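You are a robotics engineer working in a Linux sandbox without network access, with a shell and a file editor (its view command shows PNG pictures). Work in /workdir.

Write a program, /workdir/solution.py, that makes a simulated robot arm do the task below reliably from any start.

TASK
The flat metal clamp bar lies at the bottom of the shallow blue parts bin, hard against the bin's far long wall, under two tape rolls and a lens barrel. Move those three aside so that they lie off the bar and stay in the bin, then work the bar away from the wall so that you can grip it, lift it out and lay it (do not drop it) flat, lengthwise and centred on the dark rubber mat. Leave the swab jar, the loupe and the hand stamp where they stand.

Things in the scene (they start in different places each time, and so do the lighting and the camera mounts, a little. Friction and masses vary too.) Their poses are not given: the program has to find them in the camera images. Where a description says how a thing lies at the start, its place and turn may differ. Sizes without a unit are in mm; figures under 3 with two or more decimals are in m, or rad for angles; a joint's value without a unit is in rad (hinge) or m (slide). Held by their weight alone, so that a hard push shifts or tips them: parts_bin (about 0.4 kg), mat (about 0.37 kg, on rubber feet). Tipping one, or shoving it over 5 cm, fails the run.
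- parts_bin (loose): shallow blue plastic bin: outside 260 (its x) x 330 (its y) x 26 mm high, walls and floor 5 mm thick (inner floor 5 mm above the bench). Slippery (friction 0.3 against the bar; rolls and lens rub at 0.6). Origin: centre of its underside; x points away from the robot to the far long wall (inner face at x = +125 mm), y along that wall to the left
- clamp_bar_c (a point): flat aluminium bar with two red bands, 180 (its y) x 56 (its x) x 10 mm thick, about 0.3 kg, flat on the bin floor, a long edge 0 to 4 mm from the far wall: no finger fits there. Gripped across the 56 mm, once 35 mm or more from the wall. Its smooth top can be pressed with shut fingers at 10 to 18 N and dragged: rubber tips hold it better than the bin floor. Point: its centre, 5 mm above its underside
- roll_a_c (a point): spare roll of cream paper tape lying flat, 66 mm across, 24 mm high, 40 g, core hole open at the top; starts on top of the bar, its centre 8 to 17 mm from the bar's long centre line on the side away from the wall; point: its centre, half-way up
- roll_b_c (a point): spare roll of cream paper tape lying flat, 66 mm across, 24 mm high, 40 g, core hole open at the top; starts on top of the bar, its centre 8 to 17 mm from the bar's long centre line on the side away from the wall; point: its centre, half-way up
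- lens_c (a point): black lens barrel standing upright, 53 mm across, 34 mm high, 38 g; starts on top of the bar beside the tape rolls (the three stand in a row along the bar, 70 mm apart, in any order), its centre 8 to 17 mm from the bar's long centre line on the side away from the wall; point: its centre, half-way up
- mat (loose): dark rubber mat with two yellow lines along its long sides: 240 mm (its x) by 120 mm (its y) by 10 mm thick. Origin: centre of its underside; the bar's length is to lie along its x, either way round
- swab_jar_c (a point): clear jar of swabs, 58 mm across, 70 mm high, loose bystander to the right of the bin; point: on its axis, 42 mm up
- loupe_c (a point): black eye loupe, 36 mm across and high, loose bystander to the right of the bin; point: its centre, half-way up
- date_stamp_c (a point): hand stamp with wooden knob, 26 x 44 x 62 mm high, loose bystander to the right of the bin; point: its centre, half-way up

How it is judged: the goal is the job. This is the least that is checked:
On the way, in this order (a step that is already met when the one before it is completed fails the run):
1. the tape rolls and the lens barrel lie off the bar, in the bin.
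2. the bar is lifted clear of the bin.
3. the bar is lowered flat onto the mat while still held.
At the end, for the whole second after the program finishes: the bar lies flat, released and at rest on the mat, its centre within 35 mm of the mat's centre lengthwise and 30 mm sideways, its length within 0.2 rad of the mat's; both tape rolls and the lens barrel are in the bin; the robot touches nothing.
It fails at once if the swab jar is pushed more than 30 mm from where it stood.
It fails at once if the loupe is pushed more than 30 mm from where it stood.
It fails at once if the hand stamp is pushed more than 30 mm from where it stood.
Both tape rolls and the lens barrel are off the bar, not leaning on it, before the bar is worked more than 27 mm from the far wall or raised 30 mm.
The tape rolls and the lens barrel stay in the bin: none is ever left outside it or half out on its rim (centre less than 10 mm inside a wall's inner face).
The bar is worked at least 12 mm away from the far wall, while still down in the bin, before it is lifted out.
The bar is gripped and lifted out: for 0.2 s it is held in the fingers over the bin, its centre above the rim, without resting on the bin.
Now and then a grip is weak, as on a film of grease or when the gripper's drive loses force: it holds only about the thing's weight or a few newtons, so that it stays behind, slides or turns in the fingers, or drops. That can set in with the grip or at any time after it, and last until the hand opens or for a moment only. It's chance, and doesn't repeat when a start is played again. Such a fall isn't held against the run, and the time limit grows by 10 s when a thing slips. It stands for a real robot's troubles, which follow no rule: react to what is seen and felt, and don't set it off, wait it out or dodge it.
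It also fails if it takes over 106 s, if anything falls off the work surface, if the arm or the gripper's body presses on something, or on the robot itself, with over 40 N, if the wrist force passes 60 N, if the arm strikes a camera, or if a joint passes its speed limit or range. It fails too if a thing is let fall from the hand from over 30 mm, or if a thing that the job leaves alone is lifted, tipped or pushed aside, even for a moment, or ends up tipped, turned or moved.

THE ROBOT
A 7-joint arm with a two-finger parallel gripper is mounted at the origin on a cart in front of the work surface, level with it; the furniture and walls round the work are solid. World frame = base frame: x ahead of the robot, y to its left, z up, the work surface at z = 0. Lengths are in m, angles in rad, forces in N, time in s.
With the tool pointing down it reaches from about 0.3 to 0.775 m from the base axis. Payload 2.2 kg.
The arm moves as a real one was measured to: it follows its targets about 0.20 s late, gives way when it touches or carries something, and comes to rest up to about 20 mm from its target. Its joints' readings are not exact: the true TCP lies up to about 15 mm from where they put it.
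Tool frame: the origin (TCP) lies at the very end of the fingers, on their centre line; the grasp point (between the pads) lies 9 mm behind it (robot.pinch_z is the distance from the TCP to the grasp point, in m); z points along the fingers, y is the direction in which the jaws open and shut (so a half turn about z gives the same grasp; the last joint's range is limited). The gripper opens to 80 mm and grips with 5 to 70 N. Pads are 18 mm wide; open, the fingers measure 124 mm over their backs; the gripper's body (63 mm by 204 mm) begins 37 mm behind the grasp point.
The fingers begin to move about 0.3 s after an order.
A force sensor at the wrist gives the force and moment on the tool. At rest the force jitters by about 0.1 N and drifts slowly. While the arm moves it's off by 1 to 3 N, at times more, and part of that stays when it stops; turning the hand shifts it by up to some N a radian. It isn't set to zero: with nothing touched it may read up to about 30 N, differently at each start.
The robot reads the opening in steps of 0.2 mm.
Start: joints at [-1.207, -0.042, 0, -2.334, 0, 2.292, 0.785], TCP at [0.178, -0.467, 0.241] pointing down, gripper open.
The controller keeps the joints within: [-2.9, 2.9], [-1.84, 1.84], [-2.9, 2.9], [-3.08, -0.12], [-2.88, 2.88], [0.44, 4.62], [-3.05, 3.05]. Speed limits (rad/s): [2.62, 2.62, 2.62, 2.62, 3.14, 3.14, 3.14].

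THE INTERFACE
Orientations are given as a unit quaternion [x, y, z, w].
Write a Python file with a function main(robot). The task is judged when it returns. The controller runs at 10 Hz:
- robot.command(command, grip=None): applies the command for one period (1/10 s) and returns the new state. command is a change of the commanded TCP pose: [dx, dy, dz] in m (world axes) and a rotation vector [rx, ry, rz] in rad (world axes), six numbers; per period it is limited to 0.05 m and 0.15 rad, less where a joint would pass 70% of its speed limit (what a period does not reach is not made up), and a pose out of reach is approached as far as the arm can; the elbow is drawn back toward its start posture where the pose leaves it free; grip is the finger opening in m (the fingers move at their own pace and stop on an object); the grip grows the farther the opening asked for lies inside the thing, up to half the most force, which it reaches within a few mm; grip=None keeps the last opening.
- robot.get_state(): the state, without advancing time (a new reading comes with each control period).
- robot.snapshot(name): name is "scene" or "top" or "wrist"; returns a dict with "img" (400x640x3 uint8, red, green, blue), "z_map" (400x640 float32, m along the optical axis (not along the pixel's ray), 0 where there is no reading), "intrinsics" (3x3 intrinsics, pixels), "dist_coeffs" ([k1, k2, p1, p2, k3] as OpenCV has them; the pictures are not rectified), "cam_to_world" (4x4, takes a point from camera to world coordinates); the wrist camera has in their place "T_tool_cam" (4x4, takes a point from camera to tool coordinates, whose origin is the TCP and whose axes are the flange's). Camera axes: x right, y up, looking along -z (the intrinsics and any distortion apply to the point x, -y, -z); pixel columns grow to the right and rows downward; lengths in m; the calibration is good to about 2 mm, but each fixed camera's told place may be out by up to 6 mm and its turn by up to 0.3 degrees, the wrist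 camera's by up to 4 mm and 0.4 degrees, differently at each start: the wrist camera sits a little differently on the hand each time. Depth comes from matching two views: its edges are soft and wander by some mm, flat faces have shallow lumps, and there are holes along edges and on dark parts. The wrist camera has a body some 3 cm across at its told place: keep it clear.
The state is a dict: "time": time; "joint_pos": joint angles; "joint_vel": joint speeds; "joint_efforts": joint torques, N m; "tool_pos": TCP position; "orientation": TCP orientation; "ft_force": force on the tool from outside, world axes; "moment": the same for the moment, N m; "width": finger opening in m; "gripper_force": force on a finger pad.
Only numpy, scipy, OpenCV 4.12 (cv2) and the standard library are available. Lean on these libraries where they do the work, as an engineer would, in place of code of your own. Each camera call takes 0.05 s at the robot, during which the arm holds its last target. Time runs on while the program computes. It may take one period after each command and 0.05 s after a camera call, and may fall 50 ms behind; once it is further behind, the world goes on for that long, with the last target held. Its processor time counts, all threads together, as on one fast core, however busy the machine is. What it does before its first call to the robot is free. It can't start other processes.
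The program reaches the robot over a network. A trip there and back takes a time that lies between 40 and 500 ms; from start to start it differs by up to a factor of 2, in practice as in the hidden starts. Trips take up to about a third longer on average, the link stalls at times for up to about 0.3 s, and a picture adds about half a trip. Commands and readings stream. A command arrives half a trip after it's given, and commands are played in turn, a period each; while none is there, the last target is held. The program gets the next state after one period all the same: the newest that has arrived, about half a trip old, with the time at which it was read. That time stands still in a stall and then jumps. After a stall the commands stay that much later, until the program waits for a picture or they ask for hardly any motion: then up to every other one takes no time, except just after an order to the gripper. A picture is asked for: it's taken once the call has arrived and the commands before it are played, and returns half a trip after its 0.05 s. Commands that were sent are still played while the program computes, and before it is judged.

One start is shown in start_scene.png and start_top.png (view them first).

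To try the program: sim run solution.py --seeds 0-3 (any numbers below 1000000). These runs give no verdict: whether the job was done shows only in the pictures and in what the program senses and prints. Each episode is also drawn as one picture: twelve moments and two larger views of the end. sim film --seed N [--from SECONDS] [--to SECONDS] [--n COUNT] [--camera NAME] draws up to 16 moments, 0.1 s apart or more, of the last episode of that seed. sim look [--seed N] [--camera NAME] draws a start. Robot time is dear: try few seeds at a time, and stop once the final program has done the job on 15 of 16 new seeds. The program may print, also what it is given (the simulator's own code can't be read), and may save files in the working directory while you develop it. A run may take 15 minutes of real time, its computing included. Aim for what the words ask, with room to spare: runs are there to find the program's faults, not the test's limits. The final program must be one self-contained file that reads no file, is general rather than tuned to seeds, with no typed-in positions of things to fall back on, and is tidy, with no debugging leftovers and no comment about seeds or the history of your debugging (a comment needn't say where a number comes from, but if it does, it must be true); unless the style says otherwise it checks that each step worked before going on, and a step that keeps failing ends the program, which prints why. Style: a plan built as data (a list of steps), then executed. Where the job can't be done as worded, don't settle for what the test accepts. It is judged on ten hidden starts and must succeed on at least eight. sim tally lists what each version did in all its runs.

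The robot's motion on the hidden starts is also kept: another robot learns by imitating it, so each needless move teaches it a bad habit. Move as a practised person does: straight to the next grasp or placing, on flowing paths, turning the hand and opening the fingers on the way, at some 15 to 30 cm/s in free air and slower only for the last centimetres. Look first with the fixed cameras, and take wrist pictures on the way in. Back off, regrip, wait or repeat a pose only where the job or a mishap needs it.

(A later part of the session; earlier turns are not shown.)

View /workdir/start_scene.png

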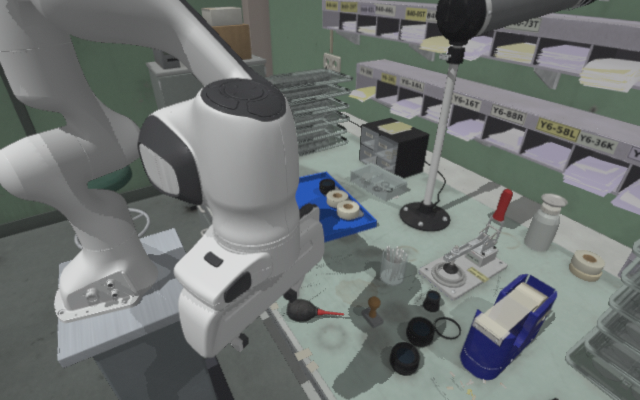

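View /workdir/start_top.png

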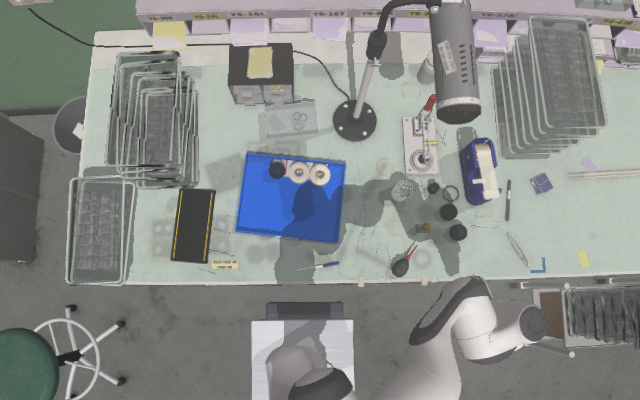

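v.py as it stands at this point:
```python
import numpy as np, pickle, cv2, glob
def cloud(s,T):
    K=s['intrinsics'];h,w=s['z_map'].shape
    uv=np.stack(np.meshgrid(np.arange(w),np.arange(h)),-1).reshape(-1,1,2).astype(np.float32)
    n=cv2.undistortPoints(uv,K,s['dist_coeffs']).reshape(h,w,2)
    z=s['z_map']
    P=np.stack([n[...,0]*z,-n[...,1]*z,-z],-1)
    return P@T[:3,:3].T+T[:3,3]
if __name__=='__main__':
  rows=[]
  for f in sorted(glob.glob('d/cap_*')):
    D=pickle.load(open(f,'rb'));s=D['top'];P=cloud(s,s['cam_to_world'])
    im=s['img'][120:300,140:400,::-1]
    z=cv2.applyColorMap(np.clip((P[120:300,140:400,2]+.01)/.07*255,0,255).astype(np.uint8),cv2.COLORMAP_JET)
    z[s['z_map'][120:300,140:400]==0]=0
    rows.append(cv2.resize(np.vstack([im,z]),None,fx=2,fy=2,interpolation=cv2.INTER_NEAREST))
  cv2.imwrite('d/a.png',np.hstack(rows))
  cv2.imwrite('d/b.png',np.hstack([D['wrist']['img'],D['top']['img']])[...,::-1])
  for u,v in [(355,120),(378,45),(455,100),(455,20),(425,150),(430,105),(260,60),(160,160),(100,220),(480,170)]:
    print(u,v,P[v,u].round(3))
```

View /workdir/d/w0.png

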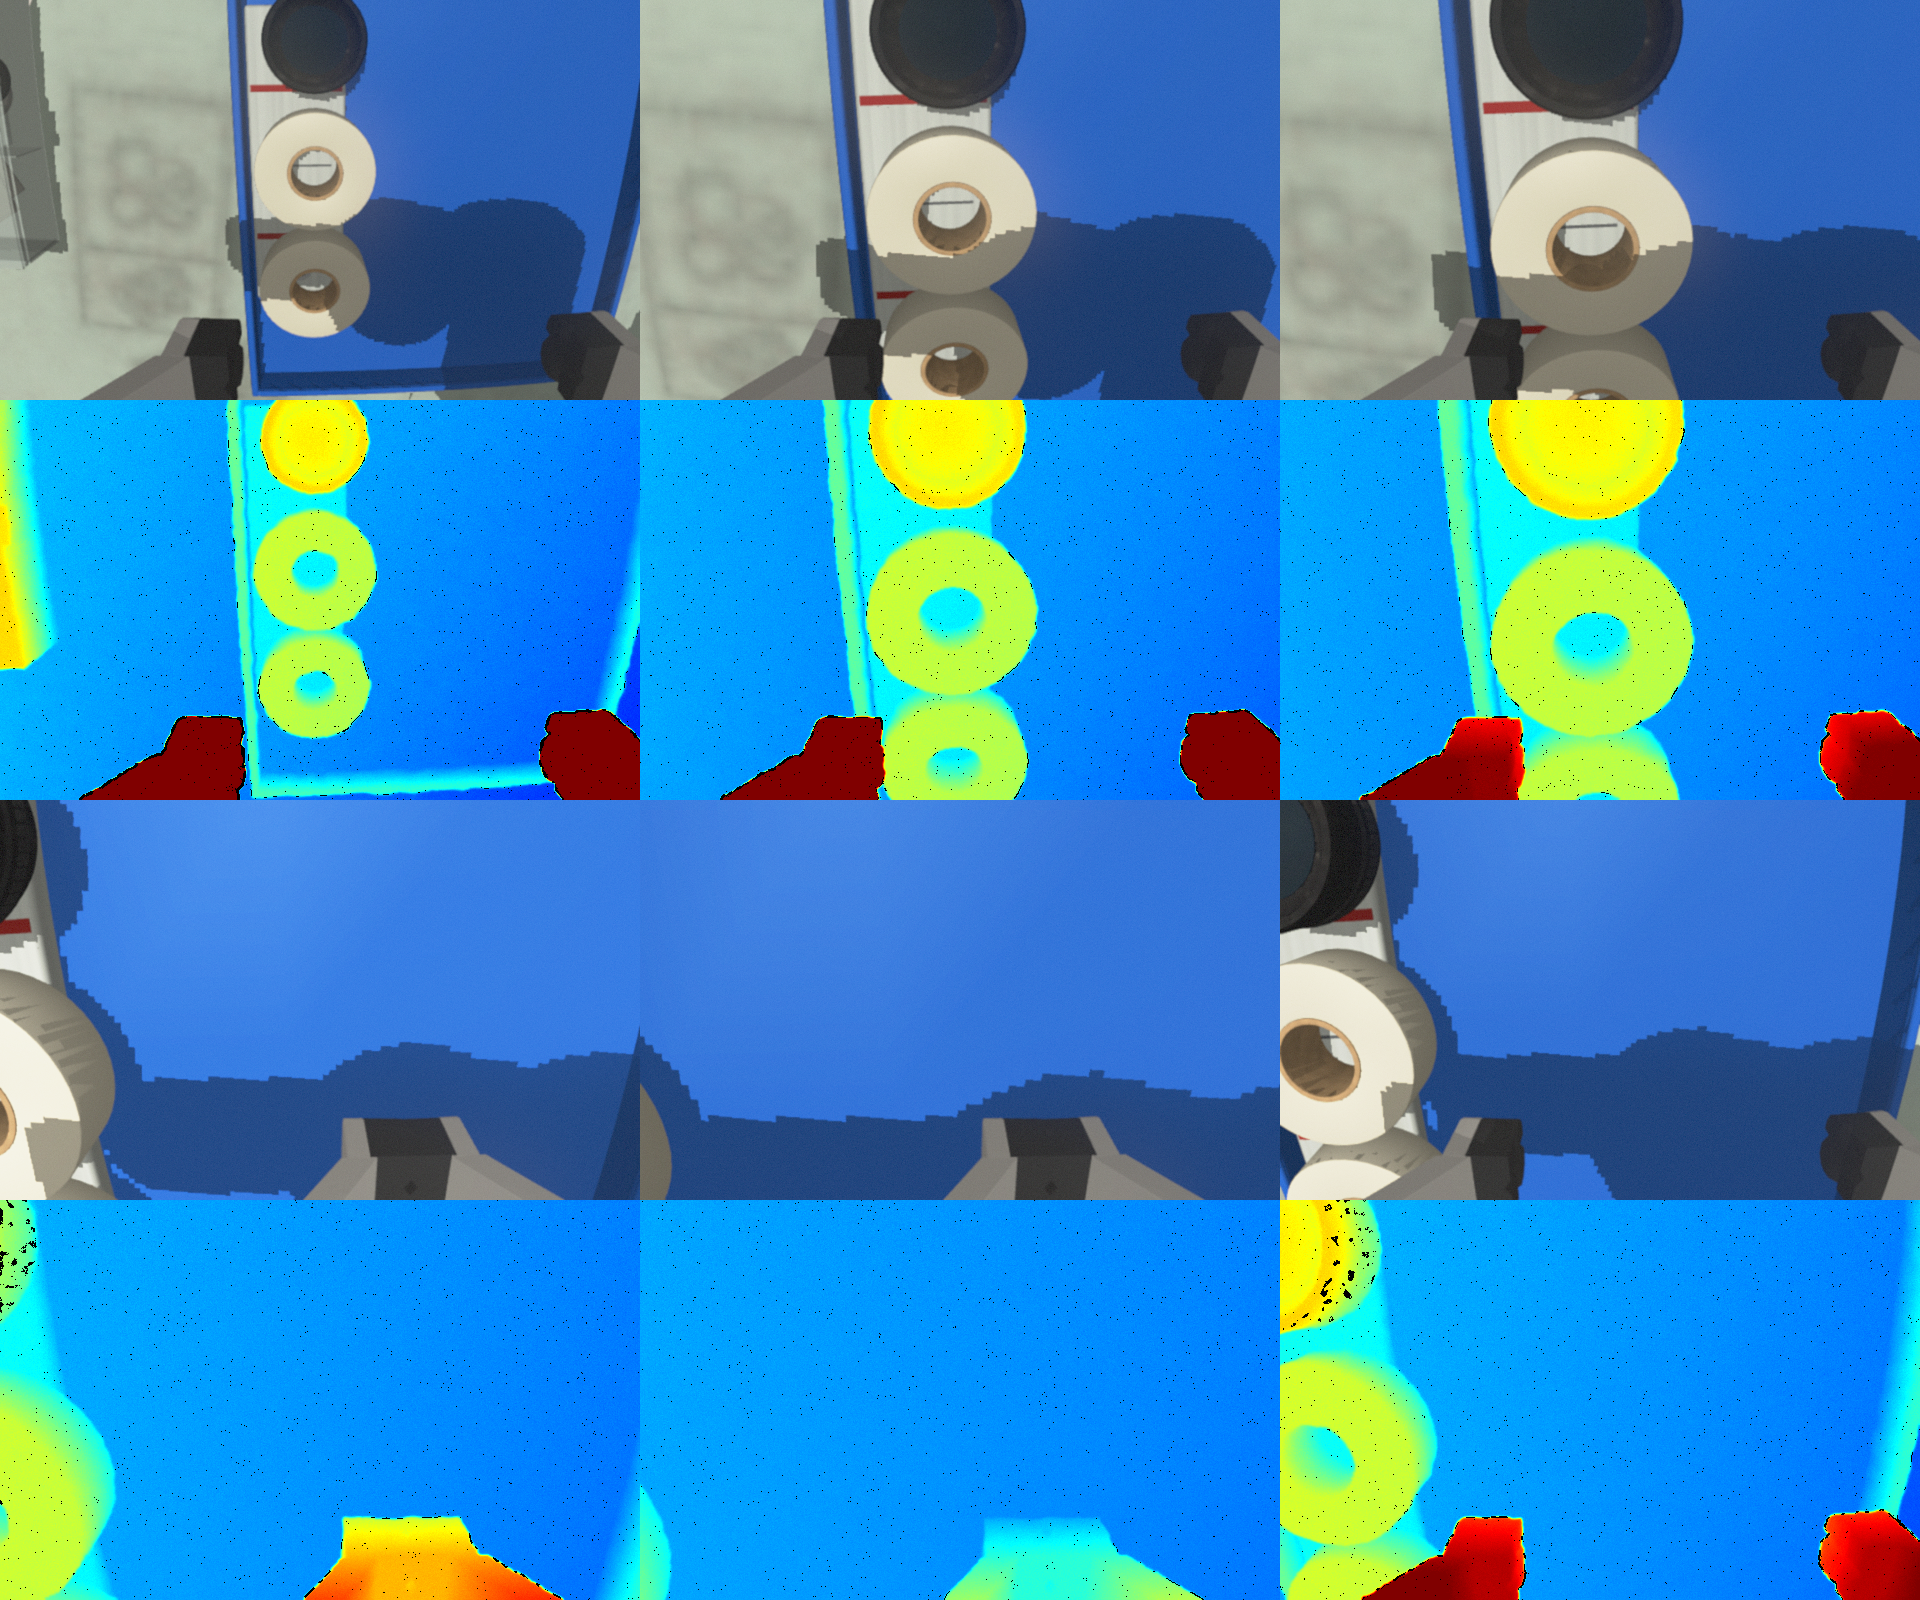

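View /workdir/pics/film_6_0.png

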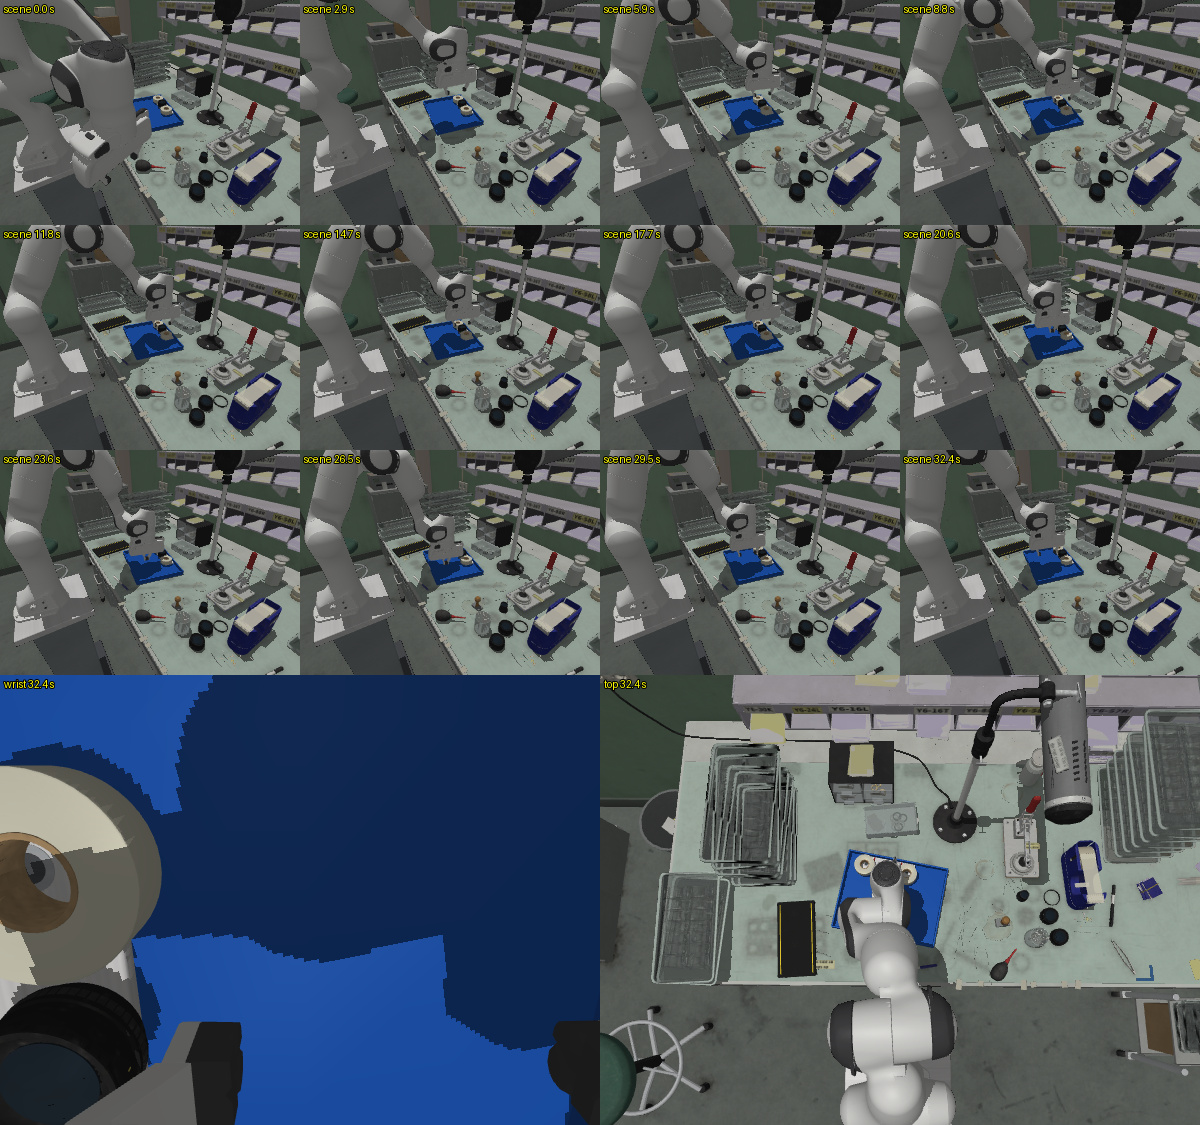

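```bash
cd /workdir; cat > a2.py <<'E'
import numpy as np, pickle, cv2, glob
from scipy.spatial.transform import Rotation as Ro
from v import cloud
np.set_printoptions(precision=2,suppress=True,linewidth=200)
for j,f in enumerate(sorted(glob.glob('d/e1_*'))):
    top,L,S=pickle.load(open(f,'rb'))
    for w,s0,s,n in S[1:]:
        T=np.eye(4);T[:3,:3]=Ro.from_quat(s['orientation']).as_matrix();T[:3,3]=s['tool_pos']
        P=cloud(w,T@w['T_tool_cam'])
        h=cv2.cvtColor(w['img'],cv2.COLOR_RGB2HSV)
        m=((h[...,0]>100)&(h[...,0]<118)&(h[...,1]>110)&(w['z_map']>0))
        Q=P[m]-s['tool_pos']*[1,1,0];A=np.c_[Q[:,:2],np.ones(len(Q))];k=np.ones(len(Q),bool)
        for t in (.01,.005,.003,.002,.002):
            c=np.linalg.lstsq(A[k],Q[k,2],rcond=None)[0];r=Q[:,2]-A@c;k=abs(r)<t
        print(j,s['tool_pos']*1e3,'tilt',np.degrees(c[:2]),'floor z %.1f tcp above %.1f rms %.2f'%(c[2]*1e3,(s['tool_pos'][2]-c[2])*1e3,r[k].std()*1e3))
ims=[]
ws=[pickle.load(open(f,'rb'))['wrist'] for f in sorted(glob.glob('d/cap_*'))]+[pickle.load(open(f,'rb'))[2][1][0] for f in sorted(glob.glob('d/e1_*'))]
for w in ws:
    P=cloud(w,w['T_tool_cam'])*1e3;m=(w['z_map']>0)&(w['z_map']<.14)
    m=cv2.erode(cv2.morphologyEx(m.astype(np.uint8),cv2.MORPH_CLOSE,np.ones((3,3))),np.ones((3,3)))>0
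    m&=w['z_map']>0
    Q=P[m]
    out=[]
    for sg in(-1,1):
        q=Q[Q[:,1]*sg>0];tip=np.percentile(q[:,2],99.5);t=q[(q[:,2]>tip-12)&(q[:,2]<tip-2)]
        out+=[tip,np.percentile(t[:,0],90),np.percentile(t[:,1]*sg,3)*sg,np.percentile(t[:,1]*sg,98)*sg]
    print(np.array(out))
    im=np.zeros((300,1400,3),np.uint8);col=w['img'][m][:,::-1]//2+100
    for q,c in zip(Q,col):
        cv2.circle(im,(int(500+q[1]*7),int(250+q[2]*7)),0,c.tolist());cv2.circle(im,(int(1200+q[0]*7),int(250+q[2]*7)),0,c.tolist() if q[1]>0 else (0,0,255))
    for x in (220,780,1200,1263):cv2.line(im,(x,0),(x,300),(0,255,0))
    cv2.line(im,(0,250),(1400,250),(0,255,0));ims.append(im)
cv2.imwrite('d/a.png',np.vstack(ims))
E
python a2.py
```

View /workdir/d/a.png

```text
0 [566.6   36.08 176.36] tilt [ 1.89 -0.64] floor z 13.4 tcp above 163.0 rms 0.67
0 [565.81  36.79 107.91] tilt [ 1.92 -0.51] floor z 13.2 tcp above 94.7 rms 0.62
0 [565.07  36.98  80.22] tilt [ 1.93 -0.44] floor z 13.2 tcp above 67.0 rms 0.60
0 [472.77  26.97  44.68] tilt [ 1.8 -0.2] floor z 12.0 tcp above 32.7 rms 0.60
0 [464.63  26.89  10.66] tilt [ 1.79 -0.12] floor z 11.7 tcp above -1.0 rms 0.59
0 [474.66  26.17  74.82] tilt [ 1.8  -0.26] floor z 12.3 tcp above 62.5 rms 0.62
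1 [617.94   9.7  176.01] tilt [ 2.14 -0.92] floor z 14.1 tcp above 161.9 rms 0.67
1 [616.88  10.12 107.53] tilt [ 2.14 -0.81] floor z 14.1 tcp above 93.4 rms 0.63
1 [616.15  10.23  79.92] tilt [ 2.14 -0.77] floor z 14.2 tcp above 65.7 rms 0.61
1 [525.61  28.88  44.25] tilt [ 2.09 -0.46] floor z 13.1 tcp above 31.2 rms 0.60
1 [516.86  29.16  11.18] tilt [ 2.08 -0.39] floor z 12.7 tcp above -1.6 rms 0.59
1 [527.4   29.14  74.63] tilt [ 2.09 -0.5 ] floor z 13.3 tcp above 61.3 rms 0.62
[ -3.97   6.91 -42.33 -56.    -2.14   6.87  36.96  50.11]
[ -4.19   6.28 -38.41 -51.75  -2.5    6.22  41.1   54.17]
[ -4.65   8.75 -39.56 -52.87  -2.89   8.55  39.93  53.25]
[ -3.26   5.44 -39.34 -52.6   -1.09   4.84  40.3   53.9 ]
[ -3.33   6.94 -42.31 -55.79  -2.41   6.93  37.03  50.44]
[ -3.99   6.26 -38.3  -51.71  -2.23   6.3   41.12  54.16]
```

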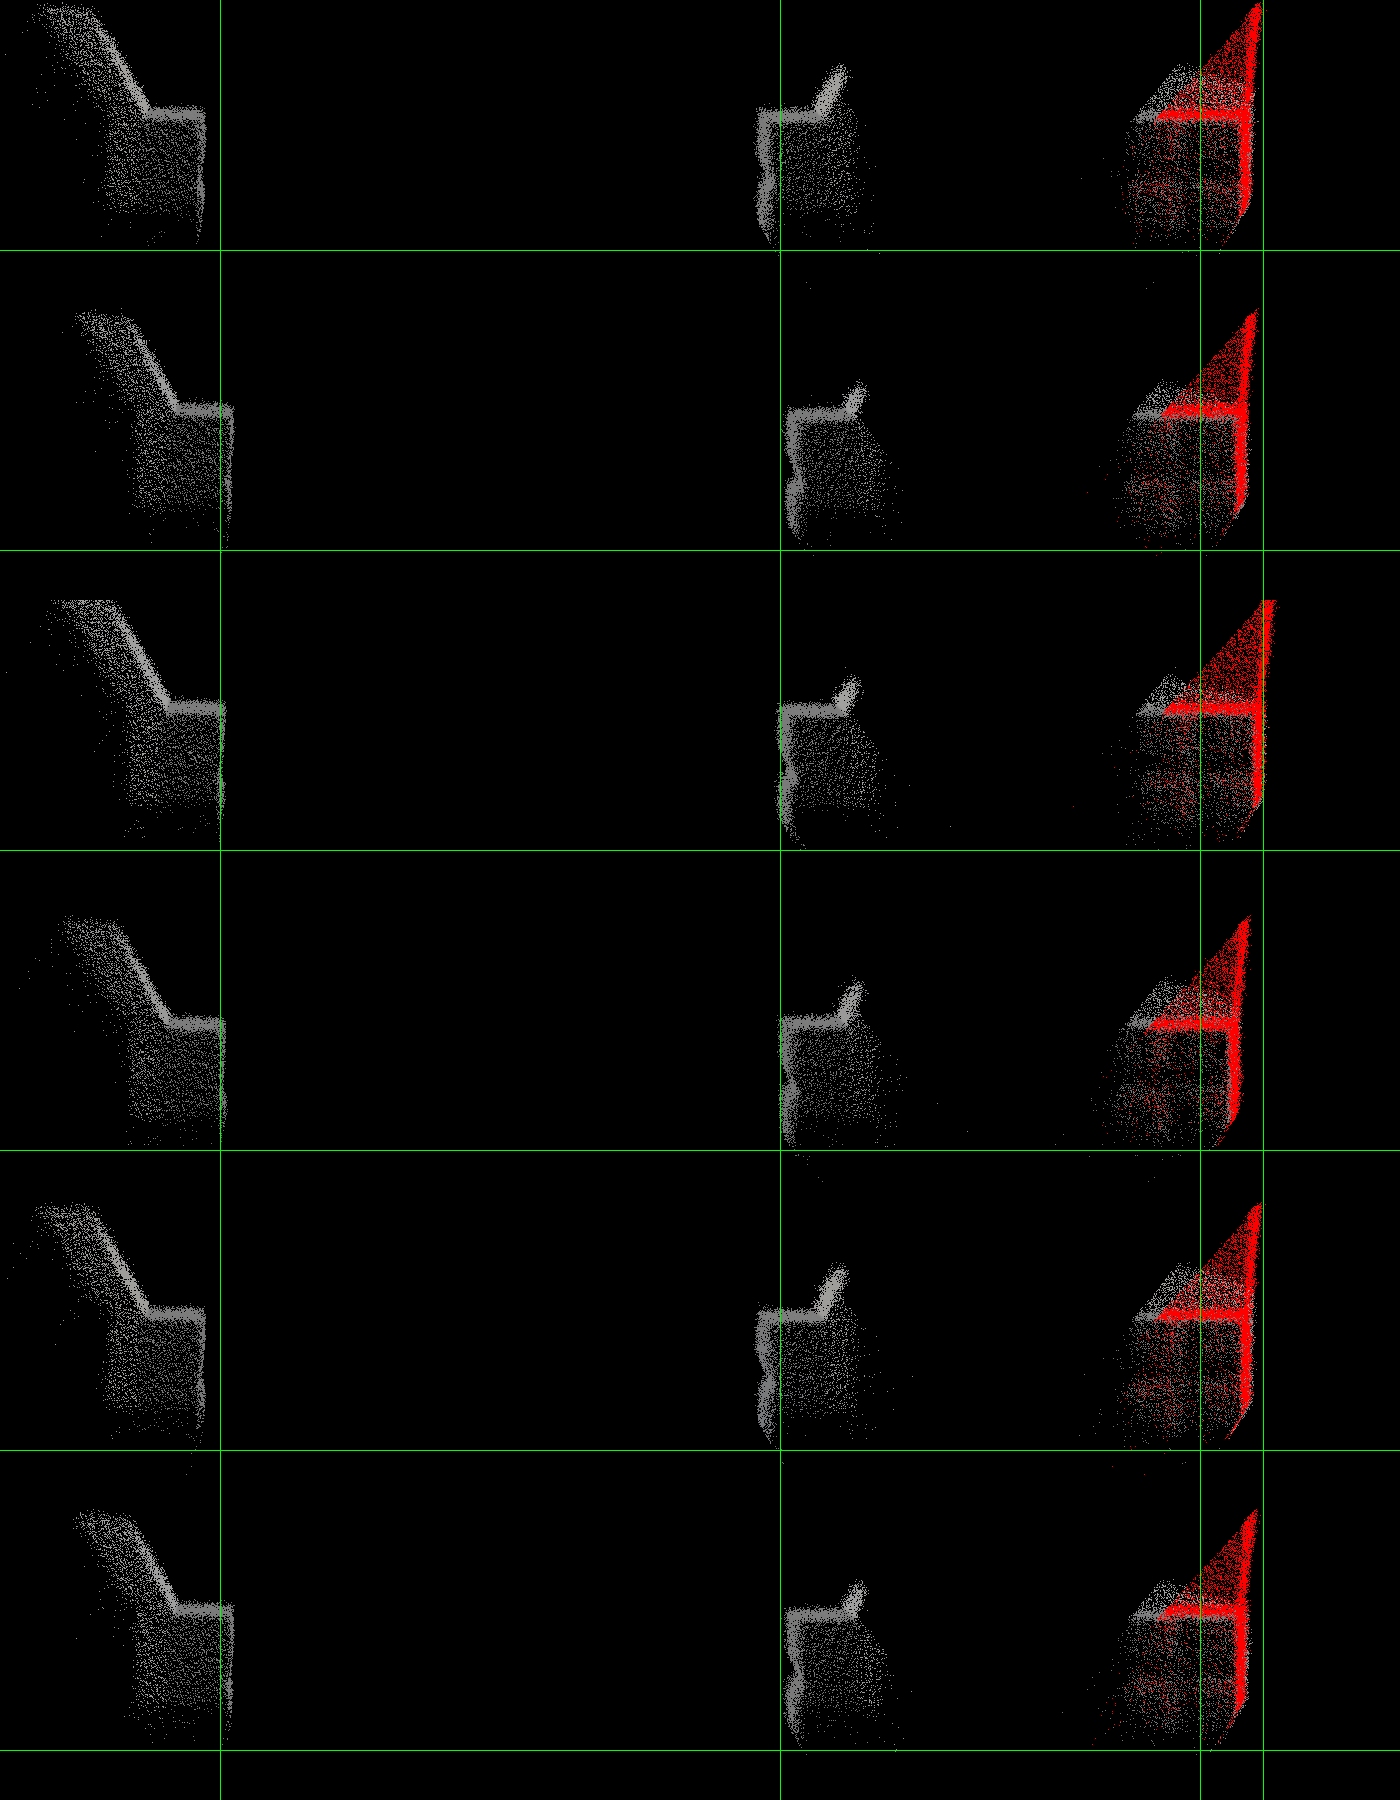

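```bash
cd /workdir; for s in 4 5 6 7 8 9 10 11 12 13 14 15; do sim look --seed $s --camera top; done | tail -3; ls pics
python - <<'E'
import cv2,glob,numpy as np,pickle
from v import cloud
fs=[f for f in sorted(glob.glob('pics/*')) if 'film' not in f]
ims=[cv2.imread(f) for f in fs];print(ims[0].shape)
ims=[cv2.resize(i,(640,400))[60:300,60:480] for i in ims]
cv2.imwrite('d/a.png',np.vstack([np.hstack(ims[i:i+4]) for i in (0,4,8)]))
for f in sorted(glob.glob('d/cap_*')):
    s=pickle.load(open(f,'rb'))['top'];P=cloud(s,s['cam_to_world'])[s['z_map']>0]
    for lo,hi in((.04,.1),(.1,.2),(.2,.4)):
        q=P[(P[:,2]>lo)&(P[:,2]<hi)&(P[:,1]>.25)&(P[:,1]<.5)&(P[:,0]>.3)&(P[:,0]<.75)]
        print(lo,len(q),np.percentile(q[:,:2],1,axis=0).round(3),end='; ')
    q=P[(P[:,2]>.04)&(P[:,1]>.45)&(P[:,0]>.3)&(P[:,0]<.5)];print(np.percentile(q[:,1],1))
E
```

View /workdir/d/a.png

```text
picture: /workdir/pics/look_10.png
picture: /workdir/pics/look_11.png
picture: /workdir/pics/look_12.png
film_6_0.png
film_6_1.png
look_1.png
look_10.png
look_11.png
look_12.png
look_2.png
look_3.png
look_4.png
look_5.png
look_6.png
look_7.png
look_8.png
look_9.png
(400, 640, 3)
0.04 712 [0.559 0.34 ]; 0.1 886 [0.558 0.343]; 0.2 4763 [0.569 0.338]; 0.5574001955588624
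0.04 709 [0.566 0.334]; 0.1 807 [0.57  0.333]; 0.2 4735 [0.576 0.329]; 0.5515826017685388
0.04 725 [0.559 0.329]; 0.1 887 [0.563 0.332]; 0.2 4783 [0.571 0.328]; 0.544941811369899
0.04 695 [0.566 0.333]; 0.1 856 [0.568 0.335]; 0.2 4539 [0.577 0.33 ]; 0.5495629572867826
```

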